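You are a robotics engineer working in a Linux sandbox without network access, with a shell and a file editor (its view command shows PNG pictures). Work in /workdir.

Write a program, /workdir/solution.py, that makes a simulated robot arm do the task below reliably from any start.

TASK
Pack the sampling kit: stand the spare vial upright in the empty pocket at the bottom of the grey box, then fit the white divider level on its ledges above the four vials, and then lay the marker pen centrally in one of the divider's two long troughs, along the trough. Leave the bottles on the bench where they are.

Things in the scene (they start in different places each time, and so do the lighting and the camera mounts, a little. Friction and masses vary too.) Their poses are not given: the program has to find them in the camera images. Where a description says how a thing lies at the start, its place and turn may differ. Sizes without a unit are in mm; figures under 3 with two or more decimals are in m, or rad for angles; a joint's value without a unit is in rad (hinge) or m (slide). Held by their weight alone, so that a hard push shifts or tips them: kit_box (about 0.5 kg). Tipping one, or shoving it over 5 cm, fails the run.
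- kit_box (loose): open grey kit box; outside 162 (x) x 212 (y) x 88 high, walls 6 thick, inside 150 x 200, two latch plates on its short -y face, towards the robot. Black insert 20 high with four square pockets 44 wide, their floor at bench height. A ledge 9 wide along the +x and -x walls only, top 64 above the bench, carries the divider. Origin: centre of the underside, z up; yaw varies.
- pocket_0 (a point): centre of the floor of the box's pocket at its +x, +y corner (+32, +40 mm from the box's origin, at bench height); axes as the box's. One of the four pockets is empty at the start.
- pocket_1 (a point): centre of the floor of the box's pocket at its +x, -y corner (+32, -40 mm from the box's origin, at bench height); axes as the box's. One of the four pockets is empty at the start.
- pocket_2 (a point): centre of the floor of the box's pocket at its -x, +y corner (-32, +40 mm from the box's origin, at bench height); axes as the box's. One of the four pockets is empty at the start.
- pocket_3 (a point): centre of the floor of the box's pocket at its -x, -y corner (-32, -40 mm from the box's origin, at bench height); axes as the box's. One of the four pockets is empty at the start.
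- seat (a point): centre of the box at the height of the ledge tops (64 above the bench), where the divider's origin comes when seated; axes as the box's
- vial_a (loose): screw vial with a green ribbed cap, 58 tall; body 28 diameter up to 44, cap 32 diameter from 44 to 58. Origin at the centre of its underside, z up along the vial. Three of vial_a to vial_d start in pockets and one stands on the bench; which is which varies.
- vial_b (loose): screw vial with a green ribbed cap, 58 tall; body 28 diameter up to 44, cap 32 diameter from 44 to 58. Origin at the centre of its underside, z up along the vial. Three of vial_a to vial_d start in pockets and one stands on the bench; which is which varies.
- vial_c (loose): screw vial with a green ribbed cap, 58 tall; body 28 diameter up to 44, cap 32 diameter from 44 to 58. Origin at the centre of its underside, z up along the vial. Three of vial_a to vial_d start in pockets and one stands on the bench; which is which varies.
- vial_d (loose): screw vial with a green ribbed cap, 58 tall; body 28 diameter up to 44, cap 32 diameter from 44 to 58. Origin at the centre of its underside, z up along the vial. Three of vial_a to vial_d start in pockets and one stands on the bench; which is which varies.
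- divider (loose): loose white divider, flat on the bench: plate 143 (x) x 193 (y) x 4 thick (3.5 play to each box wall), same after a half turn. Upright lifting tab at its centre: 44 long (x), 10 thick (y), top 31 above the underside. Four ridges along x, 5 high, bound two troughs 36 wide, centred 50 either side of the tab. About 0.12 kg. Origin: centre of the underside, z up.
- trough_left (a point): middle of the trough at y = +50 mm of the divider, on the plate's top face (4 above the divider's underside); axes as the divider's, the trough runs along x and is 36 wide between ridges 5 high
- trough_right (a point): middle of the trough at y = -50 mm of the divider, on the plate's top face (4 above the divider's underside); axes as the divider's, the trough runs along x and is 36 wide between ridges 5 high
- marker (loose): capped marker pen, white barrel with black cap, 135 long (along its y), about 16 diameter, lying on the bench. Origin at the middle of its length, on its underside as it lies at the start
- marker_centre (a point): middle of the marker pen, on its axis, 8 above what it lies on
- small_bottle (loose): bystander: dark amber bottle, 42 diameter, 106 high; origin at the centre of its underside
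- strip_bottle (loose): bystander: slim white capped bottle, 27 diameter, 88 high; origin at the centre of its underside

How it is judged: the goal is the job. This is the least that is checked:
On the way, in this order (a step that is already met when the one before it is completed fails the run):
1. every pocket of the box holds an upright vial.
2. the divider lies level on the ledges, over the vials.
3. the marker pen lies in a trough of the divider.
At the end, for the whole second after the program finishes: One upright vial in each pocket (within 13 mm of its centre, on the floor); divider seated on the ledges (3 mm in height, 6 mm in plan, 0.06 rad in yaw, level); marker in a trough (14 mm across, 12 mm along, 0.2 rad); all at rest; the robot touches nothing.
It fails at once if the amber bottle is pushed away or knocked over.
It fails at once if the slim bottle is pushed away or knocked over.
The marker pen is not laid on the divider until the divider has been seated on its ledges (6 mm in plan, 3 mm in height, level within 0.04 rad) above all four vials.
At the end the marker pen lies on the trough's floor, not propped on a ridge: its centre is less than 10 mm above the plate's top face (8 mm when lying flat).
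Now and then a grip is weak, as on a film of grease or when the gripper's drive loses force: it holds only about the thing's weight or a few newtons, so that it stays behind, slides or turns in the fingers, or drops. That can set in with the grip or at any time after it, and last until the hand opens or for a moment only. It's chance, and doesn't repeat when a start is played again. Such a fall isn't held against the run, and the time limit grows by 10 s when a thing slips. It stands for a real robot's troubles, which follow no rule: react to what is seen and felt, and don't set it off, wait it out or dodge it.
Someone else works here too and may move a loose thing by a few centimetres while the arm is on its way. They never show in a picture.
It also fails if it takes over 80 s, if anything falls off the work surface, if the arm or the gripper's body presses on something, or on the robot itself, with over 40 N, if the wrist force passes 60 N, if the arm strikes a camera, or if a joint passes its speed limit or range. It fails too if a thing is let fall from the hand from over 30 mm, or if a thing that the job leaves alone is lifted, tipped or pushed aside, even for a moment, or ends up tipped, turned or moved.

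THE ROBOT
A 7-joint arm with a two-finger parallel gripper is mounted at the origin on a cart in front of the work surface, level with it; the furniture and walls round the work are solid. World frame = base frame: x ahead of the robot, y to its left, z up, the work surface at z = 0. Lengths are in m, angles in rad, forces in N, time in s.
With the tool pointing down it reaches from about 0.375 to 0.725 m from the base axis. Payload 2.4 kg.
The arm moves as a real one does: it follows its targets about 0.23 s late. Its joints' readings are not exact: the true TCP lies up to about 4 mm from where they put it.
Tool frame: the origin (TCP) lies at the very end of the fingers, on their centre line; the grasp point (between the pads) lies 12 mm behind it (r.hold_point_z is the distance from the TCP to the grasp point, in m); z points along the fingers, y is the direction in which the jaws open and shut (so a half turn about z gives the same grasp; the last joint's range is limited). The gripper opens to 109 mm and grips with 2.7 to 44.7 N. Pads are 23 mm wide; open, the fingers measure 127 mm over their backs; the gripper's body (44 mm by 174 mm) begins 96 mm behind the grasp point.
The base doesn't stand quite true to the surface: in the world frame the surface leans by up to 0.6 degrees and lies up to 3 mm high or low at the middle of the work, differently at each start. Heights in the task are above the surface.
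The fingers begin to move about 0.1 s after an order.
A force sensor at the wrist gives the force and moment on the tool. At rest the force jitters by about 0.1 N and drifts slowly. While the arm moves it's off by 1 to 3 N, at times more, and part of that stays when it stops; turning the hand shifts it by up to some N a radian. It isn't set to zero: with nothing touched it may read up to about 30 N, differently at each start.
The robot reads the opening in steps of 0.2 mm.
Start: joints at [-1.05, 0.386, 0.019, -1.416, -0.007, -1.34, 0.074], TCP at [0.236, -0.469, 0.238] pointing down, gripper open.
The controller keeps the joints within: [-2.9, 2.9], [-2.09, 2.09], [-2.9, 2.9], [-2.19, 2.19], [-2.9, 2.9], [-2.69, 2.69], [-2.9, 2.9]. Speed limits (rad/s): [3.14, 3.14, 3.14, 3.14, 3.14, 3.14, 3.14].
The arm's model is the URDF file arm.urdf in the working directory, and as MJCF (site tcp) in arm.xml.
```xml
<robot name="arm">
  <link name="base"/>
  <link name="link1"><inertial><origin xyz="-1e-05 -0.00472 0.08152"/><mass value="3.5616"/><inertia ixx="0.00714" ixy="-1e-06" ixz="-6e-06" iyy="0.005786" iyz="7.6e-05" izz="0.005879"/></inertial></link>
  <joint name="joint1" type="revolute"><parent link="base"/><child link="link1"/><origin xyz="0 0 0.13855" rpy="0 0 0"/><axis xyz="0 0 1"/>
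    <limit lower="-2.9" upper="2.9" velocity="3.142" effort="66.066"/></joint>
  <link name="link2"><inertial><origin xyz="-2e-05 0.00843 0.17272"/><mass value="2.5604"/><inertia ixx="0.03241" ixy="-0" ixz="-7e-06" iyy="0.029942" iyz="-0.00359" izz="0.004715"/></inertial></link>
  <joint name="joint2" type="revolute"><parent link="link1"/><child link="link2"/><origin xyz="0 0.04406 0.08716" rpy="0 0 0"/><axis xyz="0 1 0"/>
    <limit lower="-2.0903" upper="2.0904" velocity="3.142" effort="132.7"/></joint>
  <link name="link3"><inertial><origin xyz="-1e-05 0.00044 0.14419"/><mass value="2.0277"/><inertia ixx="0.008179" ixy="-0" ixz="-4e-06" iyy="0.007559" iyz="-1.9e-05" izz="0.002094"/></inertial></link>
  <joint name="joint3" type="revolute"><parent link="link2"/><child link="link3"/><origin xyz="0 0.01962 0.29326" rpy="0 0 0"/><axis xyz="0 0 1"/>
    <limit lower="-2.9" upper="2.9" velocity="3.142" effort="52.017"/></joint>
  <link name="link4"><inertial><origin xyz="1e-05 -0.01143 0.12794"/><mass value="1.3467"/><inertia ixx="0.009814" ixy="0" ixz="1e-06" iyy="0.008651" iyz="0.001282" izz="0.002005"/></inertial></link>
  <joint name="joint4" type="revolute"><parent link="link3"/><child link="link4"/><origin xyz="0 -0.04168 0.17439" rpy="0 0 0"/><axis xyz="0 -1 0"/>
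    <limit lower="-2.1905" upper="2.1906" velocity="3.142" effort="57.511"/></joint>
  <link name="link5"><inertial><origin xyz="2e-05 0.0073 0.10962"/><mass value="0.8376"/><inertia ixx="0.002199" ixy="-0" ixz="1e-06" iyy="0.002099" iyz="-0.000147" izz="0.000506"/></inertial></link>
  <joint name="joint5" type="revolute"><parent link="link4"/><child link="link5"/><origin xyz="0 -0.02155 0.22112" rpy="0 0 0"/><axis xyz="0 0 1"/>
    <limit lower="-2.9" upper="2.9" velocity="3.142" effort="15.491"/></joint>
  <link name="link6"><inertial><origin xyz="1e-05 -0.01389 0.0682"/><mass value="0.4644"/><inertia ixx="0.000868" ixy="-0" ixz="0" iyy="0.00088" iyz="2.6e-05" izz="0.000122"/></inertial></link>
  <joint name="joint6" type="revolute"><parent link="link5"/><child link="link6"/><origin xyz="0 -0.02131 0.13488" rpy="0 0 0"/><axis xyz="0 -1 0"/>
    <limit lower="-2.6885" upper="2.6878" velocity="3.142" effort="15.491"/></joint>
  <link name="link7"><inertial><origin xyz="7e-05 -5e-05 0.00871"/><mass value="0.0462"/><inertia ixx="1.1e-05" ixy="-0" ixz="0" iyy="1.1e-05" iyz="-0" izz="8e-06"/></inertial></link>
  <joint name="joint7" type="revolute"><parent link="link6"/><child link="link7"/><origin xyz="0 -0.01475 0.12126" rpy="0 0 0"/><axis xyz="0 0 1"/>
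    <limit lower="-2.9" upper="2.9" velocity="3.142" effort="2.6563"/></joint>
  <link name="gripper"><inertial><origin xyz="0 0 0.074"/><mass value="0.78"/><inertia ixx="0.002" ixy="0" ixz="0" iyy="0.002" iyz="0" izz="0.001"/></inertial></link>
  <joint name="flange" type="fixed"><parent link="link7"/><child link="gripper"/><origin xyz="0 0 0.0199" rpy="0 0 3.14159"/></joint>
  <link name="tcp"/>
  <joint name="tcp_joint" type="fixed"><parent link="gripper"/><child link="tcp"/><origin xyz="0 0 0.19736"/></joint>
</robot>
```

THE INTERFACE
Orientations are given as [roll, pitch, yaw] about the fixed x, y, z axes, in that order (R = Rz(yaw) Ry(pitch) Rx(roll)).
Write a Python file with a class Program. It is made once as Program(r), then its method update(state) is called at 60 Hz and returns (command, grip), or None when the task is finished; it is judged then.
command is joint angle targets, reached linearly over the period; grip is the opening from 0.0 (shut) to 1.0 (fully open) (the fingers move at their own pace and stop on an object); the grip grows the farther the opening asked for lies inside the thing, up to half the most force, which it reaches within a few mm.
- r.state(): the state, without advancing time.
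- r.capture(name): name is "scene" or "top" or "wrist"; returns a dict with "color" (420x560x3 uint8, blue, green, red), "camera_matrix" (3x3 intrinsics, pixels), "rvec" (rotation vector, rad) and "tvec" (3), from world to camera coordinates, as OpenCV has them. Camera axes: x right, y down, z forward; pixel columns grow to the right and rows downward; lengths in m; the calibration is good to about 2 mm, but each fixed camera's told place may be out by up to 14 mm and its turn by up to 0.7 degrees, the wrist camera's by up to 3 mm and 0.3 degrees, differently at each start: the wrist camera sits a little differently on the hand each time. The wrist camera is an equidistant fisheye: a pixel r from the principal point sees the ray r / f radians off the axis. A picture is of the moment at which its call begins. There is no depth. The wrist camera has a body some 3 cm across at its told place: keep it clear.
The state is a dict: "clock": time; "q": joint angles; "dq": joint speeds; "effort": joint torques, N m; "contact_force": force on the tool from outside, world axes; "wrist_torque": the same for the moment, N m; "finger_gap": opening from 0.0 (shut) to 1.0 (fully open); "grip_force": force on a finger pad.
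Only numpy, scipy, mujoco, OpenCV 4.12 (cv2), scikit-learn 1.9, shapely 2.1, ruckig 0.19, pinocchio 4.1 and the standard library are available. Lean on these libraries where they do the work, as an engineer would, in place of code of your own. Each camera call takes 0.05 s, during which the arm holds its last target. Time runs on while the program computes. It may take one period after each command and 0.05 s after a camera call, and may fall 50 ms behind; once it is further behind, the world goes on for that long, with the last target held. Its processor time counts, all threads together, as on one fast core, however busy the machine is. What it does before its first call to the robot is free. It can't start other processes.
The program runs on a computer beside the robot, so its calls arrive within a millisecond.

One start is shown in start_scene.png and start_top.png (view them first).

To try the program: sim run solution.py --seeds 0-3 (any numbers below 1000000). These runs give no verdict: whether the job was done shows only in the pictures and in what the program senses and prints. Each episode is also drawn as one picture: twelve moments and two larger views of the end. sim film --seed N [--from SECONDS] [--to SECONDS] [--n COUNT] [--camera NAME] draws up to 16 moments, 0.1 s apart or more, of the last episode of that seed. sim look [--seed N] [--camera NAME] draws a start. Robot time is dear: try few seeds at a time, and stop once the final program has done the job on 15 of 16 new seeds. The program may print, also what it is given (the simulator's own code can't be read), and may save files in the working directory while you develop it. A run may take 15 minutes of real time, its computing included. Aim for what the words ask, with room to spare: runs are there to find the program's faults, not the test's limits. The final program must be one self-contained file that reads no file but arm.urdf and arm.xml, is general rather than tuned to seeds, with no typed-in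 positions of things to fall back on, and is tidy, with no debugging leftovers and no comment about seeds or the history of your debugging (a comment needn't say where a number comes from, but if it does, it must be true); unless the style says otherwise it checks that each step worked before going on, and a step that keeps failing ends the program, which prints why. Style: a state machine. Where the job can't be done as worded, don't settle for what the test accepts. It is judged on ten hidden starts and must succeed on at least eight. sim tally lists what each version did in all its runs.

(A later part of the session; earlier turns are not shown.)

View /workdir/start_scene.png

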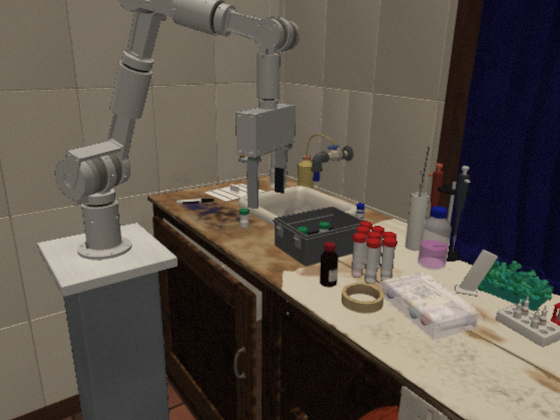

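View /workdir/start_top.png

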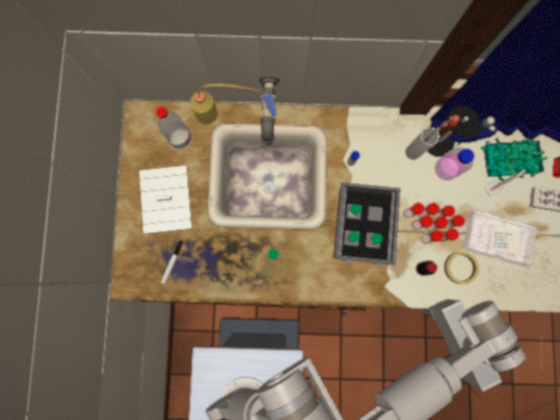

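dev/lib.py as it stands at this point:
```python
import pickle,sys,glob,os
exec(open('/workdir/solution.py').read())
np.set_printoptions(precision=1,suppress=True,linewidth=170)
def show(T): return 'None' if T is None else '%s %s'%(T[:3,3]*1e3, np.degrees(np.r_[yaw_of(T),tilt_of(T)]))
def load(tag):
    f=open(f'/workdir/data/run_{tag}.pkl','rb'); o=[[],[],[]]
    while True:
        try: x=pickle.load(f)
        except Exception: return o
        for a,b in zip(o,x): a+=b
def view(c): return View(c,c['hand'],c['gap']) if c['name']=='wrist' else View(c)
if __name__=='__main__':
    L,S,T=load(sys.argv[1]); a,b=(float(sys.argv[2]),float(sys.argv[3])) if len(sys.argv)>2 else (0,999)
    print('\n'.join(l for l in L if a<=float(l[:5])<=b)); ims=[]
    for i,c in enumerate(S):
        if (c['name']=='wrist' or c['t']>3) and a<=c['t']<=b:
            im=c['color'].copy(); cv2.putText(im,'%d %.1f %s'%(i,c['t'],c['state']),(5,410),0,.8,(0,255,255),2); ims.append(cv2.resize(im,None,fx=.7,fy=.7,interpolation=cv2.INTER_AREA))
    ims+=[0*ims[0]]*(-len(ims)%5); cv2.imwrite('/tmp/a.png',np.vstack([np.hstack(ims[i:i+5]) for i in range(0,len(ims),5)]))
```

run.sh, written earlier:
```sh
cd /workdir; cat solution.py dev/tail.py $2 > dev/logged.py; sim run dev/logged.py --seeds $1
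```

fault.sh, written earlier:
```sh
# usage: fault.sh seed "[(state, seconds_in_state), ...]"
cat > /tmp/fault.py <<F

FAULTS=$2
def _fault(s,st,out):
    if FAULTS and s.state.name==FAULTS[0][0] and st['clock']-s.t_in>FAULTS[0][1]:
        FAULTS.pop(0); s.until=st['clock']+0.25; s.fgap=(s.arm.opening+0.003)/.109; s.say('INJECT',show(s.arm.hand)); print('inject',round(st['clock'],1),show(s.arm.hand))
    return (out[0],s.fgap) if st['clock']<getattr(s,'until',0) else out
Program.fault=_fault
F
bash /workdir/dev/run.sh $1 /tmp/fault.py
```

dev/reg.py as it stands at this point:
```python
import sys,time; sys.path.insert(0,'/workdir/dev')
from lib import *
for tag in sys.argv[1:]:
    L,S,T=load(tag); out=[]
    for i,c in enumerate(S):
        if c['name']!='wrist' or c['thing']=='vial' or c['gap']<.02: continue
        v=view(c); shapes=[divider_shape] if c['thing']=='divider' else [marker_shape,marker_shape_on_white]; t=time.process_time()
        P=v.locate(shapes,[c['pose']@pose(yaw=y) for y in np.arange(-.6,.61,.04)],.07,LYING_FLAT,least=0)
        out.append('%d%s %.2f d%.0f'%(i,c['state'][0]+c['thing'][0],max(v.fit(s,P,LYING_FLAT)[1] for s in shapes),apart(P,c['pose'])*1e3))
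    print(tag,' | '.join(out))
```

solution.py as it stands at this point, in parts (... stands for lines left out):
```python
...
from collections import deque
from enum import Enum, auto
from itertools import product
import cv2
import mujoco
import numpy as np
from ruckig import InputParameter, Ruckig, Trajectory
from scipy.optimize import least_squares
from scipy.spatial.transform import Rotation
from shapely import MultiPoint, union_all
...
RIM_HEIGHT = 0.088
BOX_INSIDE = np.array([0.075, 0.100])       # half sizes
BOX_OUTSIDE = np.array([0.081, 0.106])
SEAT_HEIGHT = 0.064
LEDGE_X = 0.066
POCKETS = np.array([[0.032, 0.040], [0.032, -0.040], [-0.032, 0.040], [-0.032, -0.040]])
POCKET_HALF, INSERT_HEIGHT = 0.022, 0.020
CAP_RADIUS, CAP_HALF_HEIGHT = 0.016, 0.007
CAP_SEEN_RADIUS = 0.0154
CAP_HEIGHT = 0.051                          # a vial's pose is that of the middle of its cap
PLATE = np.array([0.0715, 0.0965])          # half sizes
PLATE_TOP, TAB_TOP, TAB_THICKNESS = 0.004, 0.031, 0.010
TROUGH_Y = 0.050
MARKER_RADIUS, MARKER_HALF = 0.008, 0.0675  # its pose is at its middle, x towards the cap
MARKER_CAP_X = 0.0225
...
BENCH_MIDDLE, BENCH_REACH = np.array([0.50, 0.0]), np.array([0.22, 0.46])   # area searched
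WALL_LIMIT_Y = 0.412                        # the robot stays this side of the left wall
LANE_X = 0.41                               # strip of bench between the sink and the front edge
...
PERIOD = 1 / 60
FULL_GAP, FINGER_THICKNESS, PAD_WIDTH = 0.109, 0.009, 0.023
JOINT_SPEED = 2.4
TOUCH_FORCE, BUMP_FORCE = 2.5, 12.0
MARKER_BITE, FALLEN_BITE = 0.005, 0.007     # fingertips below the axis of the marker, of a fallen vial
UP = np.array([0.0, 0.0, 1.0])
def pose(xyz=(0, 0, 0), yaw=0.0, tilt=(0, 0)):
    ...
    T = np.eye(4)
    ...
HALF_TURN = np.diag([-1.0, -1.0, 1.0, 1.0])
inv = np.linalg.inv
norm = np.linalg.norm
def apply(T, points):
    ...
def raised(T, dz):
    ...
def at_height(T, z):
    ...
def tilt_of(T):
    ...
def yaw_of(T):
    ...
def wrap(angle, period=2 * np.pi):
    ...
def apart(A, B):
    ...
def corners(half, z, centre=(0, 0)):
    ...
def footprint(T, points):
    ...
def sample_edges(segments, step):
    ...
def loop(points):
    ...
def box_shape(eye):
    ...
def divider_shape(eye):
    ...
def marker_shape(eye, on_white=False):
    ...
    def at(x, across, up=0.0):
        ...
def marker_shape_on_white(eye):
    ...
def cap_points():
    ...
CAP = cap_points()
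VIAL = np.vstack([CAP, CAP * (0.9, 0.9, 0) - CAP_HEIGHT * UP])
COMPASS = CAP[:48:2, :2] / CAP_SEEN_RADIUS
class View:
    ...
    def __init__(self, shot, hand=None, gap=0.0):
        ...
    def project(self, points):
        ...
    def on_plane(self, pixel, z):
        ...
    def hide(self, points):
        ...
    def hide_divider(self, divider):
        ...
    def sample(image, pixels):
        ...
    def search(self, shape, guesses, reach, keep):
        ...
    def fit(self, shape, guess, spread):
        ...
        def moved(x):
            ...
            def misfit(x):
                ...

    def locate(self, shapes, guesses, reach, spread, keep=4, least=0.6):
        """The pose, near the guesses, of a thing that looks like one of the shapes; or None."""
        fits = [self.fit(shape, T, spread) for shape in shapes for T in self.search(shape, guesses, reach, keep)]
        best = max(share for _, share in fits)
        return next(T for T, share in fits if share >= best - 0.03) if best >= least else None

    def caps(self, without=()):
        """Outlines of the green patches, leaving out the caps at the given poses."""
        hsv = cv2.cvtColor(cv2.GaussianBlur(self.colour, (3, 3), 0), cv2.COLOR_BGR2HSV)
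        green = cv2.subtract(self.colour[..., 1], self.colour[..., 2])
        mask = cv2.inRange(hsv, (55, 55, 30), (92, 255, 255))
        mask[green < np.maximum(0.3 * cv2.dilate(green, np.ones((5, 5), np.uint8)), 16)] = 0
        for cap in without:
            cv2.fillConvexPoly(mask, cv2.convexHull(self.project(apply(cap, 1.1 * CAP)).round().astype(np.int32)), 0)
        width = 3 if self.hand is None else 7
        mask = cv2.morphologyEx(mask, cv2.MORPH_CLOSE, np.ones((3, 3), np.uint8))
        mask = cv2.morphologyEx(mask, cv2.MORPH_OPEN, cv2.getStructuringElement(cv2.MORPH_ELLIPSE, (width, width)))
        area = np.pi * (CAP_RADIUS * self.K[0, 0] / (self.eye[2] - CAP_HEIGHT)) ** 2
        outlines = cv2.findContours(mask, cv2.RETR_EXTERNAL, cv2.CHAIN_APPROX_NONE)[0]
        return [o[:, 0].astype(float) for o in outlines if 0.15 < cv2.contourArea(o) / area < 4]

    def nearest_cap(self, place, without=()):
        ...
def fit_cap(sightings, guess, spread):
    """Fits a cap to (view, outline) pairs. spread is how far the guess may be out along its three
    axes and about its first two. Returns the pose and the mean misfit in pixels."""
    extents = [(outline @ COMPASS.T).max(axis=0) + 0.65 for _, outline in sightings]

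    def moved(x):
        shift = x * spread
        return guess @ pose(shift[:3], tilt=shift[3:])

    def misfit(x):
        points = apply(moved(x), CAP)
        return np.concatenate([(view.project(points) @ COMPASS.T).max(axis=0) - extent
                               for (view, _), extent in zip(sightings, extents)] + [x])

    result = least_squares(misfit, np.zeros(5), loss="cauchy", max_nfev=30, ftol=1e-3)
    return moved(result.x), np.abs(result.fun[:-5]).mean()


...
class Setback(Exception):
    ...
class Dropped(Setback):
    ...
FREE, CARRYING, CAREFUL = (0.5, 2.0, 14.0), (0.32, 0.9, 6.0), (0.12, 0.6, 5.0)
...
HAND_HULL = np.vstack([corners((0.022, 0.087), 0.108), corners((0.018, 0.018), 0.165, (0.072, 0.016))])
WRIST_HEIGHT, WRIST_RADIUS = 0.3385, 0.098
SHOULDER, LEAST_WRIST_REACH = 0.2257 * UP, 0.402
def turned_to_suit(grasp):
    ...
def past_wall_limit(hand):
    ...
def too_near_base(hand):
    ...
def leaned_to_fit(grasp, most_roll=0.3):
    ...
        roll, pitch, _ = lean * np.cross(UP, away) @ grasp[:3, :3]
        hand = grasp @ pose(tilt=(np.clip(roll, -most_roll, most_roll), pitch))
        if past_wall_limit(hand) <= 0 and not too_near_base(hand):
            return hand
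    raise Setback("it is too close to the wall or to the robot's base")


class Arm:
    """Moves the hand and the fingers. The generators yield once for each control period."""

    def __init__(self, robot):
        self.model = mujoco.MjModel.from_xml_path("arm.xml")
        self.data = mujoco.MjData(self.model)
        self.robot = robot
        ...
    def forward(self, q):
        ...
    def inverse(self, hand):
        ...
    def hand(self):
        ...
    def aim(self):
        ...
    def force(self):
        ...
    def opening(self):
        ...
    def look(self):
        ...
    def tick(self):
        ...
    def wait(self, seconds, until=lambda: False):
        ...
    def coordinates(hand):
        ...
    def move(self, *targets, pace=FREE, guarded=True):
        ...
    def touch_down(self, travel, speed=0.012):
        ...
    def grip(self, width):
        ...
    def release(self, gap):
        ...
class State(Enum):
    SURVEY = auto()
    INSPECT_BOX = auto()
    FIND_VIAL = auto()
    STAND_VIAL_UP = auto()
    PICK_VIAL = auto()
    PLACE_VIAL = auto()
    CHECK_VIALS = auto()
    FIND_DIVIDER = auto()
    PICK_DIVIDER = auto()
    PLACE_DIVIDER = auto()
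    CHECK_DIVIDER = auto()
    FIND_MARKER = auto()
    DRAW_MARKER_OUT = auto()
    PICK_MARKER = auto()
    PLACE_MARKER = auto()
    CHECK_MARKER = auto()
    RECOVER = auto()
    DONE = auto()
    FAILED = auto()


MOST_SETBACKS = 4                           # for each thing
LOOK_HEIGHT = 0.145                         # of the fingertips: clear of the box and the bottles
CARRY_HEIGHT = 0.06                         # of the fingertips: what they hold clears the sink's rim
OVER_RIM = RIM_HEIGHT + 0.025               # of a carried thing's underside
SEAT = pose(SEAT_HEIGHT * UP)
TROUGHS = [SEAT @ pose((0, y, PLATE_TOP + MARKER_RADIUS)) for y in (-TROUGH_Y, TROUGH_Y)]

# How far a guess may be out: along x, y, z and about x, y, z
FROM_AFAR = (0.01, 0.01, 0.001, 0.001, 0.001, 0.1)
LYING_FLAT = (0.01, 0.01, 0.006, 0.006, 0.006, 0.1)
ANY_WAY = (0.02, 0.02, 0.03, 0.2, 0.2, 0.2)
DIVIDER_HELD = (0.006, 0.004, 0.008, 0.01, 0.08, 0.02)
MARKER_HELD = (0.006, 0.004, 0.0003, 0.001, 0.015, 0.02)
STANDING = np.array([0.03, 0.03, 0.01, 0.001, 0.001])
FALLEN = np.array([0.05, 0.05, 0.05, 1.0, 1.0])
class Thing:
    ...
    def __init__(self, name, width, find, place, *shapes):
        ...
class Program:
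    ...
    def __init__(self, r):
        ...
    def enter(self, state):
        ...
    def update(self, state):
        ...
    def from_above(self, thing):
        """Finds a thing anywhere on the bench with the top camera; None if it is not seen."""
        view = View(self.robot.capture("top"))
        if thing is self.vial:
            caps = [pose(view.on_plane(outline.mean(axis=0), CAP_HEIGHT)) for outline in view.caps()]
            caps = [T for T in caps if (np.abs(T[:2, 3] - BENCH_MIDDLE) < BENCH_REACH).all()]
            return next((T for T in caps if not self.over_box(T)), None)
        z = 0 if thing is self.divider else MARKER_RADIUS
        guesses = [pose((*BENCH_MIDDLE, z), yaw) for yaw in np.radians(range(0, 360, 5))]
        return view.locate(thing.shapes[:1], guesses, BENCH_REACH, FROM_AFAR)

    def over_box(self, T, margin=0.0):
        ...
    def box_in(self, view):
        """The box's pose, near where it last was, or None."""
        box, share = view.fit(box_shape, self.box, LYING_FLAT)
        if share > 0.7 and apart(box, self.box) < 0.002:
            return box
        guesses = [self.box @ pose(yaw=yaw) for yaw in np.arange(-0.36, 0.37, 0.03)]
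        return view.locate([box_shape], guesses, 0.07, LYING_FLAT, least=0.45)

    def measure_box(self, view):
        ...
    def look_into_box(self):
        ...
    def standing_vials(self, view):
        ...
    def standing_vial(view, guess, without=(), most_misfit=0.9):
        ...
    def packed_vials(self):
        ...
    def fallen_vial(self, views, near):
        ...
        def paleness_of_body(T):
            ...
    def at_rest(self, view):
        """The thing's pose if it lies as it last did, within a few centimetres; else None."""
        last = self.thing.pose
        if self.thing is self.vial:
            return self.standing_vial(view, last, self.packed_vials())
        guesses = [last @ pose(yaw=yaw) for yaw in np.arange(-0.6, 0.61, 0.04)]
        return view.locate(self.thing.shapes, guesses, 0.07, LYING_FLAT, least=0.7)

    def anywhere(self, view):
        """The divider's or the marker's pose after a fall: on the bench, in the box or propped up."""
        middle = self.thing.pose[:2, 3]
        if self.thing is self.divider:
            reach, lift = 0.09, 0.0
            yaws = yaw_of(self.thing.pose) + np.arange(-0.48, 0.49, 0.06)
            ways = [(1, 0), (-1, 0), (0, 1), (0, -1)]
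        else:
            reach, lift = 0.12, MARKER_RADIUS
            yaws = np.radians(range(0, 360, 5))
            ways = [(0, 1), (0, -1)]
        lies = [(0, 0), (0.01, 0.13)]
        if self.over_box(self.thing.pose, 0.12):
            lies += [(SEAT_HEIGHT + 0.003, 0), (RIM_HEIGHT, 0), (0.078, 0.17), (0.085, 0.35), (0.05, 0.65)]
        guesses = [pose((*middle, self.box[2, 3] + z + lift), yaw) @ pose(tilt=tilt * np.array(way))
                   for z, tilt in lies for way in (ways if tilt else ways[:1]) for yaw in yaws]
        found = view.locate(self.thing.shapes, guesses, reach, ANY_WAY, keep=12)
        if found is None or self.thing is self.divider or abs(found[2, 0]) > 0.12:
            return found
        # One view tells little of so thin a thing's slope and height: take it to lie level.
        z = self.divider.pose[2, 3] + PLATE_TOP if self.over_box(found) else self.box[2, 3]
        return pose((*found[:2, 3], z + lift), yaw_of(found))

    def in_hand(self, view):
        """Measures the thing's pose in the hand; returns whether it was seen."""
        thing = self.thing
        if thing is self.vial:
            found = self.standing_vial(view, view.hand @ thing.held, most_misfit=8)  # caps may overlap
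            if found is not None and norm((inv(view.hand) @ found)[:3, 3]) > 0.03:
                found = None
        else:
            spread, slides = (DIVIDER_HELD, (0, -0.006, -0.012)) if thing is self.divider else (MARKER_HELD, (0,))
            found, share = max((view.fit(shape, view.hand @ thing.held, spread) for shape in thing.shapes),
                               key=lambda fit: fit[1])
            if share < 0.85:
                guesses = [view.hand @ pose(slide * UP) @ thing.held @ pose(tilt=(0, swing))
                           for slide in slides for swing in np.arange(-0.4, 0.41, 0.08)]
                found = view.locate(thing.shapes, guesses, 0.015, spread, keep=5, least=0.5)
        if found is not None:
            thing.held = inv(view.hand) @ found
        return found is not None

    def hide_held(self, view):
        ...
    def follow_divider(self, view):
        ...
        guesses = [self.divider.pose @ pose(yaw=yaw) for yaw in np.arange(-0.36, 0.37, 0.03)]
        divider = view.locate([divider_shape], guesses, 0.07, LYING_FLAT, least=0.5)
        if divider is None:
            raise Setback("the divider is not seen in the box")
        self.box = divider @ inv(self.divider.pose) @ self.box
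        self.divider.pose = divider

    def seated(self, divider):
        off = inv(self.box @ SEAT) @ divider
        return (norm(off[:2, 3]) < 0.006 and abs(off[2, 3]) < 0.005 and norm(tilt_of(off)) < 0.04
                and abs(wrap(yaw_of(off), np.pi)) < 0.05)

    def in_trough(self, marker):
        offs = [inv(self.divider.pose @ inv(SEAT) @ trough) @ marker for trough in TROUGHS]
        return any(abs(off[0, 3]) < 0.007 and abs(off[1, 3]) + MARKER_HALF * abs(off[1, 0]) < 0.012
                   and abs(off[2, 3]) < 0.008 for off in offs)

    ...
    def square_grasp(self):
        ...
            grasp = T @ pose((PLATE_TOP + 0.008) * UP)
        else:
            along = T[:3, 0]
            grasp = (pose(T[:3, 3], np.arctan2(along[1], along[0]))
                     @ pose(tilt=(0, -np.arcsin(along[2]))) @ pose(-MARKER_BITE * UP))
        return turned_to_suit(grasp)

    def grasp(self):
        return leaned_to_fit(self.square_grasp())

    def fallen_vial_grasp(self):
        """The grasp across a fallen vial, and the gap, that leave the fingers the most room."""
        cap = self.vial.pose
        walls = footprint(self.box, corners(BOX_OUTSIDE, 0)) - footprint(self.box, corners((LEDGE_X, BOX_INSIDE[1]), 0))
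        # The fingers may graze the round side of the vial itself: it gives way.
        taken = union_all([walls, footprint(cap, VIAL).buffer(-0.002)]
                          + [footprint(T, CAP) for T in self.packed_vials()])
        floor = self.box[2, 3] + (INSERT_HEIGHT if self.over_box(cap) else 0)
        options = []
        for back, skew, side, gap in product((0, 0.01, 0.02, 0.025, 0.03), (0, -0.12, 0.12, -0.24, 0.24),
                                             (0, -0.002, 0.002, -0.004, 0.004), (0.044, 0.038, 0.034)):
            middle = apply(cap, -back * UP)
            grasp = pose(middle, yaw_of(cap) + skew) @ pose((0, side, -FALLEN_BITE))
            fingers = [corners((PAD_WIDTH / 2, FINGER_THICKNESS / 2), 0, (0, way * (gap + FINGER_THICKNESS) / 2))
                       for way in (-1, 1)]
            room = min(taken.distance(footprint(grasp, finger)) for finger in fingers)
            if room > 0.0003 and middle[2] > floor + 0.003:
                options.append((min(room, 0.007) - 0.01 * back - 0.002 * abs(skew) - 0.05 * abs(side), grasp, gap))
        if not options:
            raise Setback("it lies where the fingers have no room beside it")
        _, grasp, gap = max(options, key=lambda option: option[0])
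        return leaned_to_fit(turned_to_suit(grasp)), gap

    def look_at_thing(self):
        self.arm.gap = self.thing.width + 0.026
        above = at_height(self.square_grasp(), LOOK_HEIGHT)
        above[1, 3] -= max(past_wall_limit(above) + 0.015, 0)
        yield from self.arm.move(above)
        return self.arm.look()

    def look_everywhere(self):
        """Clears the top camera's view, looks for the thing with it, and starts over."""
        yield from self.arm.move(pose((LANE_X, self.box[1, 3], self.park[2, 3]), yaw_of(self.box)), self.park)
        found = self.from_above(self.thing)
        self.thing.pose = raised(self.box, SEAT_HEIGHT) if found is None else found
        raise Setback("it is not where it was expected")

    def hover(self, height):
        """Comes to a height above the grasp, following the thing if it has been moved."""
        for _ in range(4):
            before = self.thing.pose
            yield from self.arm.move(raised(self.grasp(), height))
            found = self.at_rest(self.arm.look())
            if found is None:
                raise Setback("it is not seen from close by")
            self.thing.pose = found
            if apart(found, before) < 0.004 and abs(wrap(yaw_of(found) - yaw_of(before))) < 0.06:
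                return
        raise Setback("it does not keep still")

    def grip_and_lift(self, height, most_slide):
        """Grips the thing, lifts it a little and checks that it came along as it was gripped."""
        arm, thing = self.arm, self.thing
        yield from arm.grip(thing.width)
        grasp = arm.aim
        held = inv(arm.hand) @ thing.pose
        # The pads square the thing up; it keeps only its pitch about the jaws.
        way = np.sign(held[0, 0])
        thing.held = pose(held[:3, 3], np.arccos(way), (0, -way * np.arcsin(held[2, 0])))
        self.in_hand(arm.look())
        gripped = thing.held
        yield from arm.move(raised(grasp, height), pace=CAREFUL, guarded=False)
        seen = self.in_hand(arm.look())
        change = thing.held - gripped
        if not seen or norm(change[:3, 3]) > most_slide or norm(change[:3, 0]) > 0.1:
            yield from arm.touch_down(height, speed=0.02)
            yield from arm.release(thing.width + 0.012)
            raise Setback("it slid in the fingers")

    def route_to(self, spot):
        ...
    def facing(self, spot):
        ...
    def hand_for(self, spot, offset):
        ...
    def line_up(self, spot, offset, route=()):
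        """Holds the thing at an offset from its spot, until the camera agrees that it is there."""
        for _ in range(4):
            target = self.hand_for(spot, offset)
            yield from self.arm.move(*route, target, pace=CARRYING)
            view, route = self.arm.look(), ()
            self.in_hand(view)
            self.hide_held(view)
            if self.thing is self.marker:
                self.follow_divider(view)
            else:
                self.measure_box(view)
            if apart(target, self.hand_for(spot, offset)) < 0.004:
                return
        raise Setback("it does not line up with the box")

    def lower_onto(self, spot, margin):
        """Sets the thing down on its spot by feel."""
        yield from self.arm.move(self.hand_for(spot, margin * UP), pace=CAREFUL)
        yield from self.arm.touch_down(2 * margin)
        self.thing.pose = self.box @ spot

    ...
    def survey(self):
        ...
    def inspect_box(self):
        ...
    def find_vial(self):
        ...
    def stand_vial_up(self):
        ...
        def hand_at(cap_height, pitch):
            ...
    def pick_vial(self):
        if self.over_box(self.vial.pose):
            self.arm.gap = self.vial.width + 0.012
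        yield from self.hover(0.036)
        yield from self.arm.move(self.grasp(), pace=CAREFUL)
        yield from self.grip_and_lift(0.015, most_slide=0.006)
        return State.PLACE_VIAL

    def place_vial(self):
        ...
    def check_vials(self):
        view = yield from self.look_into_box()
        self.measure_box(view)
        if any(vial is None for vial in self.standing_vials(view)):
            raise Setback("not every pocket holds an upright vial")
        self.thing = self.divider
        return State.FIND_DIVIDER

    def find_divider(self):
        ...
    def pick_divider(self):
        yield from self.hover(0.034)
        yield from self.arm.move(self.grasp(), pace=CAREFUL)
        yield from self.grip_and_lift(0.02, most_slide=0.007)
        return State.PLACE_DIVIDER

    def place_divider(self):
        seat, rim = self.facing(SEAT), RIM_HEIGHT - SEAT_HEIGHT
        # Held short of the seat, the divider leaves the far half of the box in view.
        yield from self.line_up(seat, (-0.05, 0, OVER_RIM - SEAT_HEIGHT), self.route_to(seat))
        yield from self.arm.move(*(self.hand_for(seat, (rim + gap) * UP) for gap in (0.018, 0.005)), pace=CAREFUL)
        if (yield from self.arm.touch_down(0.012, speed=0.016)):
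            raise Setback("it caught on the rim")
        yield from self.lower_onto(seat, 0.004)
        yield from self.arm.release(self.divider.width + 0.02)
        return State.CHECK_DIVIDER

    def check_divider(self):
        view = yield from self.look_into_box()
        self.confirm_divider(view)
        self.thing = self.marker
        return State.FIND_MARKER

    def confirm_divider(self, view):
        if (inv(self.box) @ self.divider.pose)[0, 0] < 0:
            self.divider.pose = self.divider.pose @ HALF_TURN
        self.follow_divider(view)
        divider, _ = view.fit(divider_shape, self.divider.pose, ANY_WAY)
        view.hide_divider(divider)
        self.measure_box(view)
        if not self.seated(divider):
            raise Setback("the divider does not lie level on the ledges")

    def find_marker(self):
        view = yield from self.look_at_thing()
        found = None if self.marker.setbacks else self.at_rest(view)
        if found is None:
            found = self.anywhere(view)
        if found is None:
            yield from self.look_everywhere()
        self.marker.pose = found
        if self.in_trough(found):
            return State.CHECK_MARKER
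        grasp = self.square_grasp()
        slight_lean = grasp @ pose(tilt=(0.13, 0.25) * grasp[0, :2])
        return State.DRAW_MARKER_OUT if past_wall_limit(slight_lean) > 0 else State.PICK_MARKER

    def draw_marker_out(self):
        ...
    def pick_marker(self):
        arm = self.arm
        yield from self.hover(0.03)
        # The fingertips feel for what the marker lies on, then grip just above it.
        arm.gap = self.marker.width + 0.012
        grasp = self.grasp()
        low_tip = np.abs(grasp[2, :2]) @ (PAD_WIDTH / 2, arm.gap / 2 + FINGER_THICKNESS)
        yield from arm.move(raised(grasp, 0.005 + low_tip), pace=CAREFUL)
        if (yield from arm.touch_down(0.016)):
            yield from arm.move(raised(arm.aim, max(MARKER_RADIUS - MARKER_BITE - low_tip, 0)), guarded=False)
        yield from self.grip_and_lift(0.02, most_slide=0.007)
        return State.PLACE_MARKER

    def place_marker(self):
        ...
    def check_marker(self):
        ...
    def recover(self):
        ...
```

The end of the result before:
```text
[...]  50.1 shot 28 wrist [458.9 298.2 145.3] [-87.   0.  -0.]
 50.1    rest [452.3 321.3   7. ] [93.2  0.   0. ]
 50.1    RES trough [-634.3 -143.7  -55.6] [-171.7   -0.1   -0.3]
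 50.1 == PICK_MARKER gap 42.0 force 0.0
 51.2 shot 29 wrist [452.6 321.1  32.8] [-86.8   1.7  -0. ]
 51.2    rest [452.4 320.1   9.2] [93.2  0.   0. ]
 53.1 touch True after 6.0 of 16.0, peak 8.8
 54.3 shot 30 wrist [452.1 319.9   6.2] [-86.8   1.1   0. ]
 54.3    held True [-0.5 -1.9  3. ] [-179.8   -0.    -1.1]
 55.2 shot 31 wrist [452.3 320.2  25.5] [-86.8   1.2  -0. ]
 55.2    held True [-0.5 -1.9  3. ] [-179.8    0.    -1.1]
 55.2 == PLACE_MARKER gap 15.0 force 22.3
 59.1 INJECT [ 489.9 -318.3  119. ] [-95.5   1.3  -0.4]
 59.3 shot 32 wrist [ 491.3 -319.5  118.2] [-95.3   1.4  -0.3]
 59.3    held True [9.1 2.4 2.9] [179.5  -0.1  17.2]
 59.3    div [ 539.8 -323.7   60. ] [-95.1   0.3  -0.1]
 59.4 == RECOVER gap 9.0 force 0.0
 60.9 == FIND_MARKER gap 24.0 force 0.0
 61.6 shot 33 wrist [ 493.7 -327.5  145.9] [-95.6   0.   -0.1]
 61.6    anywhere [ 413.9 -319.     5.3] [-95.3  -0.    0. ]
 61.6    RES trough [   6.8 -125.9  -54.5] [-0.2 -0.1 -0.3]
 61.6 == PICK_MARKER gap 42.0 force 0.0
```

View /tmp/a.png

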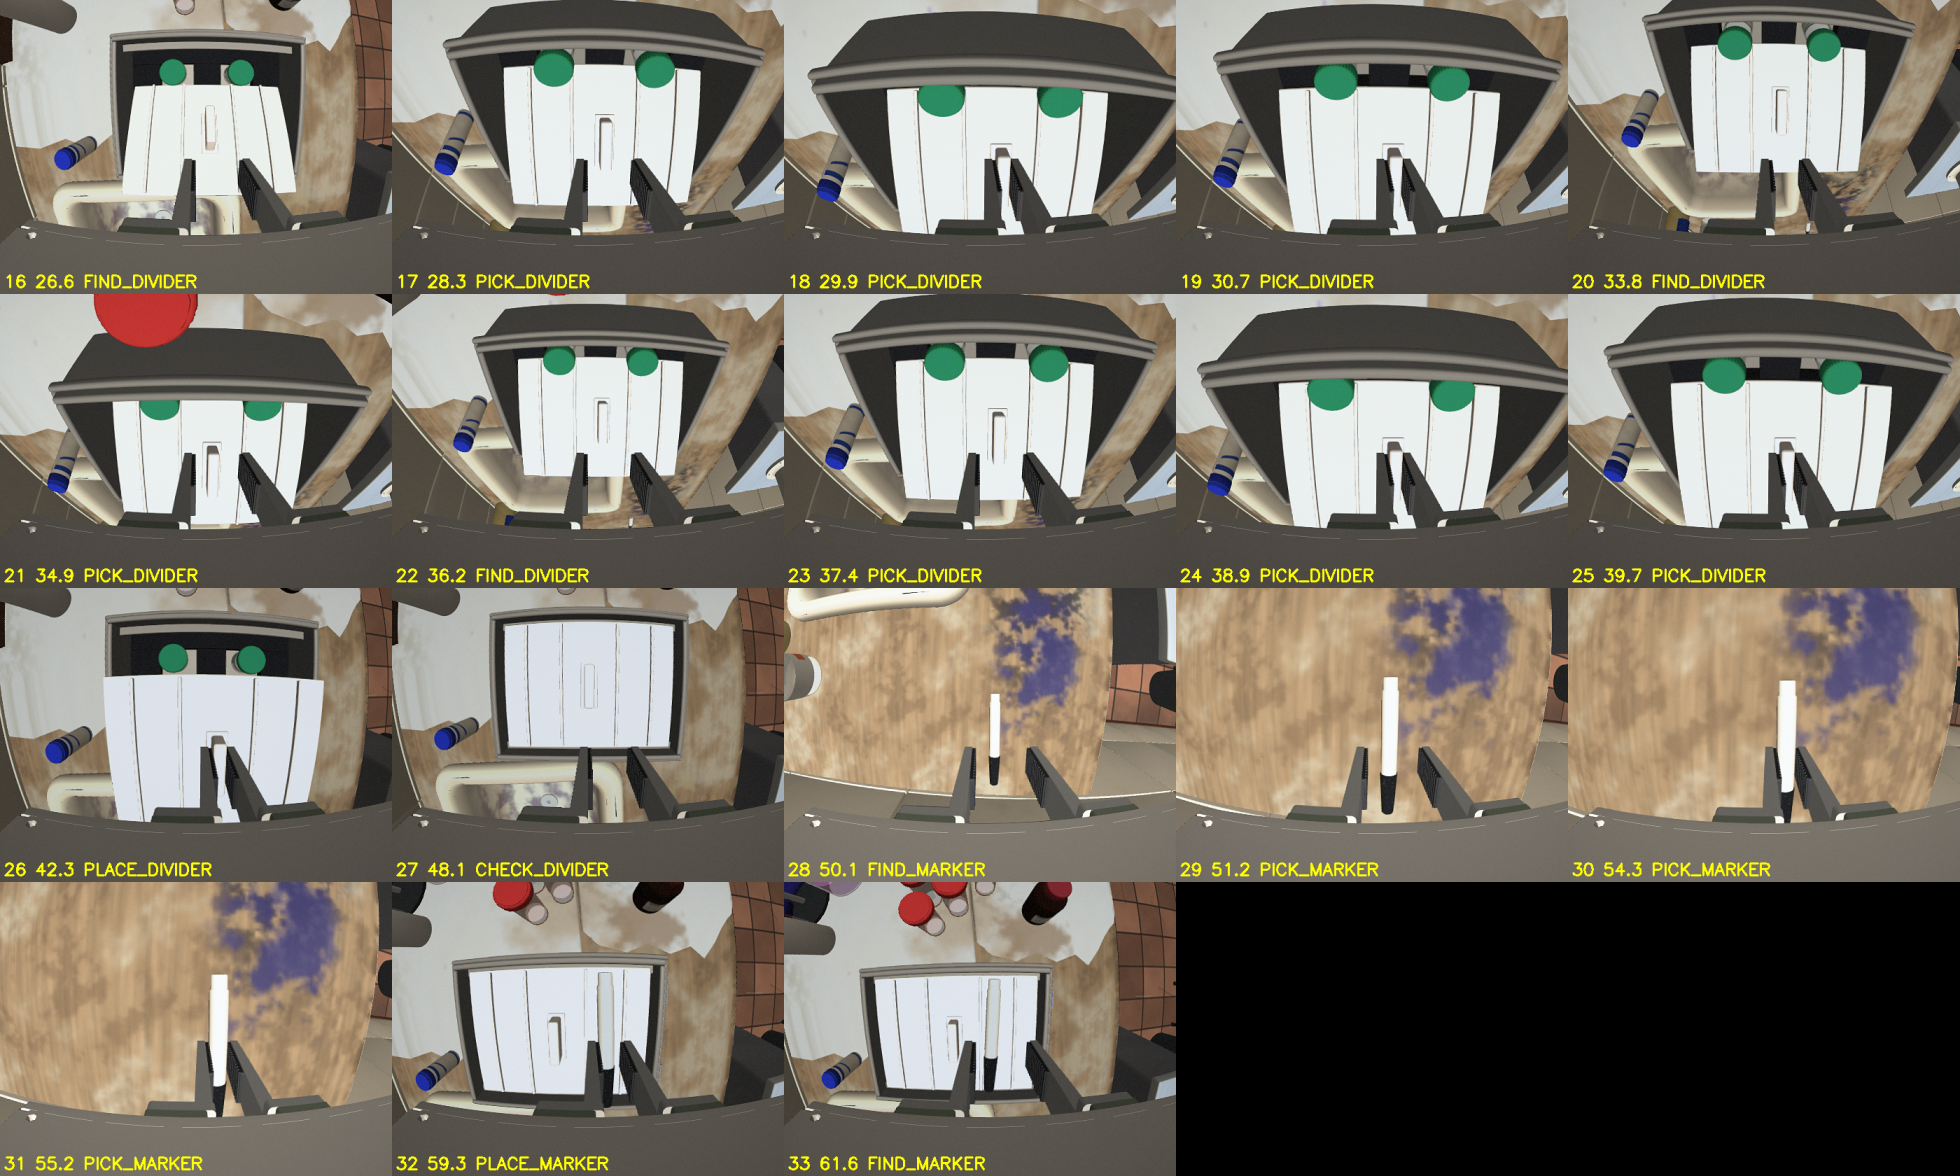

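```bash
cd /workdir; python3 - <<'E'
exec(open('dev/ed.py').read())
rep('''        fits = [self.fit(shape, T, spread) for shape in shapes for T in self.search(shape, guesses, reach, keep)]
        best = max(share for _, share in fits)
''','''        fits = [self.fit(shape, T, spread) for shape in shapes for T in self.search(shape, guesses, reach, keep)]
        if marker_shape in shapes:
            fits = [fit for fit in fits if self.shows_marker(fit[0])]
        best = max((share for _, share in fits), default=-1)
''')
rep('''    def caps(self, without=()):''','''    def shows_marker(self, marker):
        """Is the picture dark where the marker's cap would be, and pale along its barrel?"""
        cap, barrel = (self.sample(self.grey, self.project(apply(marker, np.outer(xs, (1, 0, 0))))[None])
                       for xs in (np.linspace(0.03, 0.06, 8), np.linspace(-0.06, 0.015, 16)))
        return np.percentile(barrel, 60) > 1.6 * np.percentile(cap, 60) + 25

    def caps(self, without=()):''')
a=s.index('    def grasp(self)'); b=s.index('    def fallen_vial_grasp')
rep(s[a:b],'''    def grasp(self):
        grasp = leaned_to_fit(self.square_grasp())
        if finger_room(grasp, self.arm.gap, self.box_walls(BOX_INSIDE)) == 0:
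            raise Setback("it lies where the fingers have no room beside it")
        return grasp

    def box_walls(self, opening):
        return footprint(self.box, corners(BOX_OUTSIDE, 0)) - footprint(self.box, corners(opening, 0))

''')
rep('''        walls = footprint(self.box, corners(BOX_OUTSIDE, 0)) - footprint(self.box, corners((LEDGE_X, BOX_INSIDE[1]), 0))
''','')
rep("union_all([walls, ","union_all([self.box_walls((LEDGE_X, BOX_INSIDE[1])), ")
a=s.index('            fingers = [corners((PAD'); b=s.index('            if room > 0.0003')
rep(s[a:b],"            room = finger_room(grasp, gap, taken)\n")
rep('''class Arm:''','''def finger_room(grasp, gap, obstacles):
    """Distance in plan from the fingertips to the obstacles."""
    half, middle = (PAD_WIDTH / 2, FINGER_THICKNESS / 2), (gap + FINGER_THICKNESS) / 2
    return min(obstacles.distance(footprint(grasp, corners(half, 0, (0, y)))) for y in (-middle, middle))


class Arm:''')
a=s.index('    def look_at_thing'); b=s.index('    def look_everywhere')
rep(s[a:b],'''    def look_at_thing(self):
        grasp = self.square_grasp()
        above = pose((*grasp[:2, 3], LOOK_HEIGHT), yaw_of(grasp)) @ pose((-0.03, 0, 0))
        above[1, 3] -= max(past_wall_limit(above) + 0.015, 0)
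        above[:2, 3] *= max(LEAST_LOOK_RADIUS / norm(above[:2, 3]), 1)
        self.arm.gap = FULL_GAP if self.thing.setbacks else 0.07
        yield from self.arm.move(above)
        return self.arm.look()

''')
rep("CARRY_HEIGHT = ","LEAST_LOOK_RADIUS = 0.36                    # from the base axis\nCARRY_HEIGHT = ")
rep('''        for _ in range(4):
            before = self.thing.pose
            yield from self.arm.move(raised(self.grasp(), height))
''','''        for _ in range(4):
            before = self.thing.pose
            self.arm.gap = self.thing.width + (0.012 if self.over_box(before, 0.02) else 0.026)
            above = raised(self.grasp(), height)
            if self.over_box(before, 0.05):
                across = at_height(above, max(above[2, 3], self.arm.aim[2, 3]))
                yield from self.arm.move(across, above, pace=CAREFUL)
            else:
                yield from self.arm.move(above)
''')
rep('''        self.in_hand(arm.look())
        gripped = thing.held
''','''        gripped = thing.held
''')
rep("norm(change[:3, 3]) > most_slide or norm(change[:3, 0]) > 0.1","norm(change[[0, 2], 3]) > MOST_SLIDE or abs(change[2, 0]) > MOST_SWING")
rep("def grip_and_lift(self, height, most_slide):","def grip_and_lift(self, height=0.02):")
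for x in ("0.015, most_slide=0.006","0.02, most_slide=0.007"): rep("grip_and_lift(%s)"%x,"grip_and_lift()")
rep("LOOK_HEIGHT = 0.145","MOST_SLIDE, MOST_SWING = 0.007, 0.1         # in the fingers; beyond these a thing is gripped anew\nLOOK_HEIGHT = 0.145")
rep('''        # Held short of the seat, the divider leaves the far half of the box in view.
        yield from self.line_up(seat, (-0.05, 0, OVER_RIM - SEAT_HEIGHT), self.route_to(seat))
''','''        route = self.route_to(seat)
        if self.over_box(self.divider.pose):
            # It has fallen on the vials: hold it aside to see that they all still stand.
            view = yield from self.line_up(seat, (-0.14, 0, OVER_RIM - SEAT_HEIGHT), route)
            self.confirm_vials(view)
            route = []
        # Held short of the seat, the divider leaves the far half of the box in view.
        yield from self.line_up(seat, (-0.05, 0, OVER_RIM - SEAT_HEIGHT), route)
''')
rep('''< 0.004:
                return
        raise Setback("it does not line up''','''< 0.004:
                return view
        raise Setback("it does not line up''')
rep('''        if any(vial is None for vial in self.standing_vials(view)):
            raise Setback("not every pocket holds an upright vial")
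''','''        self.confirm_vials(view)
''')
a=s.index('    def confirm_divider'); b=s.index('    def find_marker'); cd=s[a:b]; rep(cd,'')
rep("    def seated(self",'''    def confirm_vials(self, view):
        if any(vial is None for vial in self.standing_vials(view)):
            raise Setback("not every pocket holds an upright vial")

'''+cd+"    def seated(self")
rep('''        return view.locate(self.thing.shapes, guesses, 0.07, LYING_FLAT, least=0.7)''','''        return view.locate(self.thing.shapes, guesses, 0.07, LYING_FLAT, least=0.65)''')
E
python3 - <<'E'
import sys; sys.path.insert(0,'/workdir/dev')
from lib import *
L,S,T=load('1.904'); c=S[33]
P=Program.__new__(Program); P.box=c['box']; P.divider=Thing('d',0,0,0); P.divider.pose=c['box']@SEAT; P.vial=None; P.thing=P.marker=Thing('m',0,0,0,marker_shape,marker_shape_on_white); P.thing.pose=c['pose']
print(show(P.anywhere(view(c))))
E
python3 dev/reg.py 4.229 1.849 -2.469 -3.437 -0.316 3.854 -9.564; bash dev/fault.sh 5 "[('PLACE_DIVIDER',4.3),('PLACE_MARKER',3.5)]"; bash dev/run.sh 30;  bash dev/run.sh 38
```

```text
[ 497.  -326.4   87.9] [81.1 20.3 -3.5]
4.229 12Fd 1.00 d14 | 13Pd 0.97 d1 | 17Cd 1.00 d0 | 18Fm 1.00 d15 | 19Pm 1.00 d2 | 23Cm 1.00 d1 | 24Fm 1.00 d5 | 25Cm 1.00 d3
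1.849 12Fd 1.00 d20 | 13Pd 1.00 d1 | 17Cd 1.00 d1 | 18Fm 1.00 d19 | 19Pm 0.90 d1 | 20Fm 1.00 d0 | 21Pm 1.00 d0 | 23Fm 0.94 d2 | 24Pm 1.00 d0 | 26Fm 0.93 d2 | 27Pm 1.00 d1 | 31Cm 1.00 d3 | 32Fm 0.93 d2 | 33Cm 1.00 d1
-2.469 12Fd 1.00 d42 | 13Pd 1.00 d0 | 17Cd 0.99 d0 | 18Fm 1.00 d7 | 19Pm 1.00 d1 | 23Cm 1.00 d1
-3.437 12Fd 1.00 d14 | 13Pd 1.00 d0 | 17Cd 1.00 d0 | 18Fm 1.00 d15 | 19Fm 1.00 d15 | 20Pm 1.00 d1 | 24Cm 1.00 d1
-0.316 12Fd 1.00 d10 | 13Pd 1.00 d0 | 16Fd 0.62 d40 | 17Pd 0.99 d1 | 21Cd 1.00 d0 | 22Fm 1.00 d16 | 23Pm 1.00 d1 | 26Fm 0.57 d19 | 27Pm 1.00 d4 | 31Cm 1.00 d1
3.854 22Fd 1.00 d15 | 23Pd 1.00 d1 | 27Cd 0.99 d1 | 28Fm 1.00 d14 | 29Pm 1.00 d1 | 33Cm 1.00 d2
-9.564 19Fd 1.00 d4 | 20Pd 0.99 d0 | 23Fd 1.00 d1 | 24Pd 1.00 d0 | 28Cd 1.00 d1 | 29Fm 1.00 d8 | 30Pm 1.00 d1 | 34Cm 1.00 d1
seed 5: ran (42.66 s, 0.39 s of it while the program computed)
  peaks : {'wrist_N': 4.35, 'joint_speed': 0.52}
    tag 1.904
        41.3    RES vials None None [-6.8 -1.2  1.7] [-6.7 -2.7 -0.4]
        27.1    RES seat [-34.2  -0.7  -1.3] [ 0.  -0.  37.5]
       -
       touch ['True 8.3/5.0'] WEAK 24.6-32.7 n=39
    inject 24.5 [ 537.2 -259.7  124.2] [-95.2  -0.1  -0.4]
    24.9 s, PLACE_DIVIDER: it slipped out of the fingers
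    35.7 s, PLACE_DIVIDER: not every pocket holds an upright vial
    37.6 s, PLACE_DIVIDER: not every pocket holds an upright vial
    39.5 s, PLACE_DIVIDER: not every pocket holds an upright vial
    41.3 s, PLACE_DIVIDER: not every pocket holds an upright vial
    Stopped: packing the divider keeps failing, for the reasons above.
1 run
seed 30: ran (54.05 s, 0.25 s of it while the program computed)
  peaks : {'wrist_N': 9.96, 'joint_speed': 0.5}
    tag 1.849
        14.2    RES vials [ 0.5 -0.1  3.6] [ 2.2 -0.2  3.1] [1.1 0.9 2.6] [-1.4  1.1  3. ]
        52.7    RES seat [ 0.2  0.9 -2. ] [ 0.   0.3 -0.2]
        52.7    RES trough [ -1.1 -49.1  16. ] [ 0.1 -0.  -0. ]
       touch ['True 7.4/4.7', 'False 12.0/0.4', 'True 5.6/6.3', 'True 23.0/9.5', 'True 6.2/10.5', 'True 8.1/6.7'] 
    The kit is packed.
1 run
seed 38: ran (48.48 s, 0.24 s of it while the program computed)
  peaks : {'wrist_N': 9.26, 'joint_speed': 0.45}; upsets: ['vial_a was moved 34 mm at 1.1 s']
    tag 10.120
        15.2    RES vials [ 0.4 -1.1  2.9] [1.4 1.4 3.1] [-0.3 -0.9  1.5] [0.8 1.1 2.4]
        47.1    RES seat [-0.5  0.2 -2. ] [ 0.   0.1 -0.2]
        47.1    RES trough [ -1.4 -49.2  16.1] [-0.1 -0.   0. ]
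       touch ['False 12.0/2.2', 'False 12.0/0.3', 'True 5.6/5.1', 'True 9.0/10.3', 'True 6.8/5.1'] 
    The kit is packed.
1 run
```

```bash
cd /workdir; python3 dev/lib.py 10.120 4 15;  python3 dev/lib.py 1.904 26 38
```

View /tmp/a.png

```text
  5.3 shot 6 wrist [ 385.5 -225.6   76.6] [-87.  -0.  -0.]
  5.3    rest [ 385.  -224.1   49.1] [-87.   0.   0.]
  7.8 shot 7 wrist [ 384.9 -224.    52.3] [-87.   0.   0.]
  7.8    held True [ 0.4 -2.  17.3] [-0. -0. -0.]
  7.8 == PLACE_VIAL gap 29.5 force 20.8
 10.1 shot 8 wrist [ 589.1 -361.1  151.7] [-86.9  -0.1  -0.2]
 10.1    held True [ 1.5 -1.6 19.5] [-0. -0. -0.]
 10.1    box [ 546.2 -332.6    3.8] [-86.9  -0.2  -0.1]
 11.2 shot 9 wrist [ 589.3 -361.1   71.7] [-86.9  -0.2  -0.2]
 11.2    held True [ 1.2 -1.9 18.8] [-0. -0. -0.]
 11.2    box [ 545.8 -332.9    4.2] [-87.   -0.3  -0.2]
 13.4 touch False after 12.0 of 12.0, peak 2.2
 13.8 == CHECK_VIALS gap 43.9 force 0.0
 26.3 == FIND_DIVIDER gap 18.0 force 0.0
 27.1 shot 14 wrist [ 547.1 -244.1  145.2] [-94.9   0.    0. ]
 27.1    anywhere [ 542.8 -289.7   59.5] [-94.9  37.6  -3.3]
 27.1    RES seat [-34.2  -0.7  -1.3] [ 0.  -0.  37.5]
 27.1 == PICK_DIVIDER gap 106.8 force 0.0
 30.8 shot 15 wrist [ 542.6 -296.5  104.3] [-94.9  37.6  -3.3]
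 30.8    rest [ 543.4 -288.8   58.6] [-95.   37.6  -3.3]
 33.0 shot 16 wrist [ 542.2 -295.8   86.2] [-95.   37.7  -3.2]
 33.0    held True [  1.9  -1.7 -13.7] [-0.1  0.1 -0.3]
 33.0 == PLACE_DIVIDER gap 10.0 force 22.3
 35.7 shot 17 wrist [ 554.5 -183.1  124.2] [-95.    0.7  -0.1]
 35.7    held True [  1.9  -1.8 -13.7] [-0.1  0.1 -0.3]
 35.7    box [ 540.  -322.8   -2.5] [-95.1   0.3  -0.1]
 35.7    RES vials None None [-6.9 -1.2  2.4] [-6.8 -2.4  0.6]
 35.7 == RECOVER gap 10.0 force 22.3
 36.8 == PLACE_DIVIDER gap 10.0 force 22.3
 37.6 shot 18 wrist [ 554.2 -182.4  125.9] [-94.9   0.6  -0.1]
 37.6    held True [  1.8  -1.7 -13.6] [-0.1  0.1 -0.3]
 37.6    box [ 540.2 -322.8   -2.1] [-95.1   0.3  -0.1]
 37.6    RES vials None None [-6.9 -1.5  2.2] [-6.7 -2.7  0.4]
 37.6 == RECOVER gap 10.0 force 22.3
```

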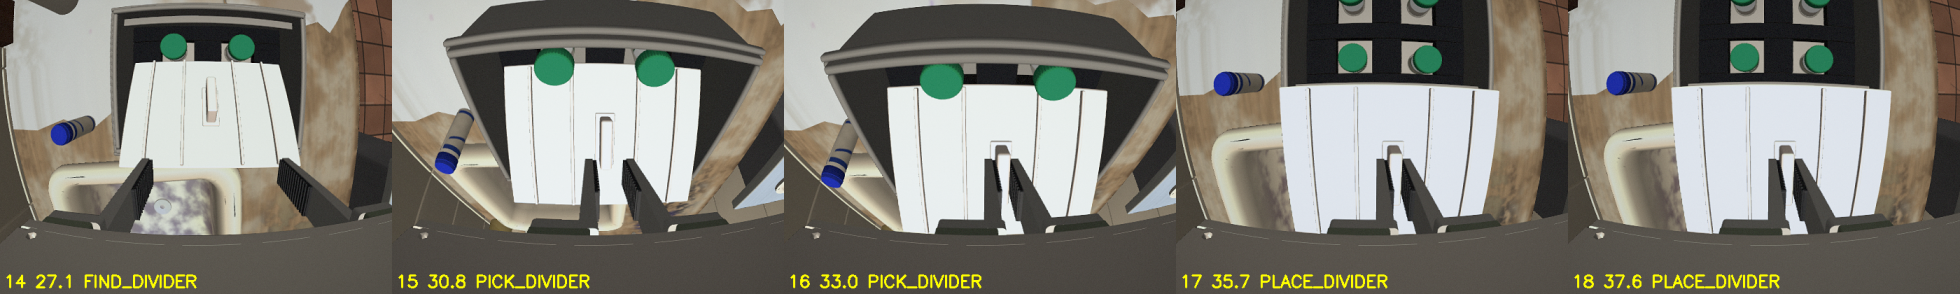

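```bash
cd /workdir; python3 - <<'E'
exec(open('dev/ed.py').read())
a=s.index('        if self.over_box(self.divider.pose):\n            # It has'); b=s.index('        yield from self.arm.move(*(self.hand_for(seat')
rep(s[a:b],'''        # Held short of the seat, the divider leaves part of the box in view. After a fall it is
        # first held farther back, to see that the nearer vials still stand.
        looks = [(0.14, POCKETS[:, 0] < 0)] if self.divider.setbacks else []
        for short, pockets in looks + [(0.08, POCKETS[:, 0] > 0)]:
            view = yield from self.line_up(seat, (-short, 0, OVER_RIM - SEAT_HEIGHT), route)
            self.confirm_vials(view, pockets)
            route = []
''')
rep("for gap in (0.018, 0.005)), pace=CAREFUL)","for gap in (0.02, 0.005)), pace=CARRYING)")
rep('''    def confirm_vials(self, view):
        if any(vial is None for vial in self.standing_vials(view)):''','''    def confirm_vials(self, view, pockets=slice(None)):
        if np.array([vial is None for vial in self.standing_vials(view)])[pockets].any():''')
rep("max(axis=0) + 0.65 for","max(axis=0) + 0.4 for")
rep("touch_down(2 * margin)","touch_down(margin + 0.009)")
rep("and abs(off[2, 3]) < 0.008 for","and abs(off[2, 3]) < 0.012 for")
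a=s.index('        lies = [(0, 0), (0.01'); b=s.index('    def in_hand')
rep(s[a:b],'''        heights, slopes = [0], [(0.01, 0.13)]
        if self.over_box(self.thing.pose, 0.12):
            heights += [SEAT_HEIGHT + PLATE_TOP / 2, RIM_HEIGHT]
            slopes += [(0.078, 0.17), (0.085, 0.35), (0.05, 0.65)]

        def guesses(z, tilt=(0, 0)):
            return [pose((*middle, self.box[2, 3] + z + lift), yaw) @ pose(tilt=tilt) for yaw in yaws]

        level = [T for z in heights for T in guesses(z)]
        found = view.locate(self.thing.shapes, level, reach, LYING_FLAT, keep=8, least=0.88)
        if found is not None:
            return found
        sloping = [T for z, slope in slopes for way in ways for T in guesses(z, slope * np.array(way))]
        return view.locate(self.thing.shapes, level + sloping, reach, ANY_WAY, keep=12, least=0.65)

''')
rep('''        if self.over_box(self.vial.pose):
            self.arm.gap = self.vial.width + 0.012
''','')
E
cat > dev/shift.py <<'E'

_enter=Program.enter
def _e(s,st):
    sh={'PLACE_VIAL':(.025,.03,.12),'PLACE_DIVIDER':(-.012,-.04,-.1),'PLACE_MARKER':(.03,-.028,.12)}.get(st.name)
    if sh and not s.thing.setbacks:
        new=pose((*sh[:2],0))@s.box@pose(yaw=sh[2])
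        if st.name=='PLACE_MARKER': s.divider.pose=new@inv(s.box)@s.divider.pose
        s.box=new
    _enter(s,st)
Program.enter=_e
E
bash dev/run.sh 7 dev/shift.py; bash dev/fault.sh 5 "[('PLACE_DIVIDER',5.4),('PLACE_MARKER',3.4)]"
```

```text
seed 7: ran (52.12 s, 0.27 s of it while the program computed)
  peaks : {'wrist_N': 10.22, 'joint_speed': 0.61}
    tag 2.284
        28.6    RES vials [ 1.9  0.7 -0.2] [-1.2 -0.6 -1.1] None None
        50.8    RES seat [-0.4  0.2 -1. ] [ 0.  -0.2  0.5]
        50.8    RES trough [  2.2 -48.7  17.1] [180.   0.  -0.]
       touch ['True 9.8/6.1', 'False 12.0/0.5', 'True 4.5/10.1', 'True 7.8/10.4', 'True 8.2/8.7'] WEAK 19.2-22.5 n=195
    24.3 s, PLACE_DIVIDER: the box is not seen
    The kit is packed.
1 run
seed 5: ran (67.62 s, 4.1 s of it while the program computed)
  peaks : {'wrist_N': 15.39, 'joint_speed': 0.64}
    tag 1.904
        24.9    RES vials [ 2.3  0.5 -0.9] [-0.   2.6 -1.5] None None
        29.2    RES seat [-1.7 -1.  -1.5] [-0.6  0.6  0.4]
        61.6    RES trough [-24.7 -66.3  -0.9] [-178.3    0.1   39.5]
       touch ['True 9.4/4.5', 'True 5.6/9.0'] WEAK 25.8-40.0 n=30
    inject 25.7 [ 543.4 -308.1  118.1] [-95.1   0.   -0.3]
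    26.1 s, PLACE_DIVIDER: it slipped out of the fingers
    inject 39.7 [ 472.4 -236.   120.2] [-95.7   1.1  -0.4]
    40.0 s, PLACE_MARKER: it slipped out of the fingers
    46.9 s, PICK_MARKER: it is not seen from close by
    52.5 s, FIND_MARKER: it is not where it was expected
    58.9 s, PICK_MARKER: the hand met something
    66.3 s, PICK_MARKER: it is not seen from close by
    Stopped: packing the marker keeps failing, for the reasons above.
1 run
```

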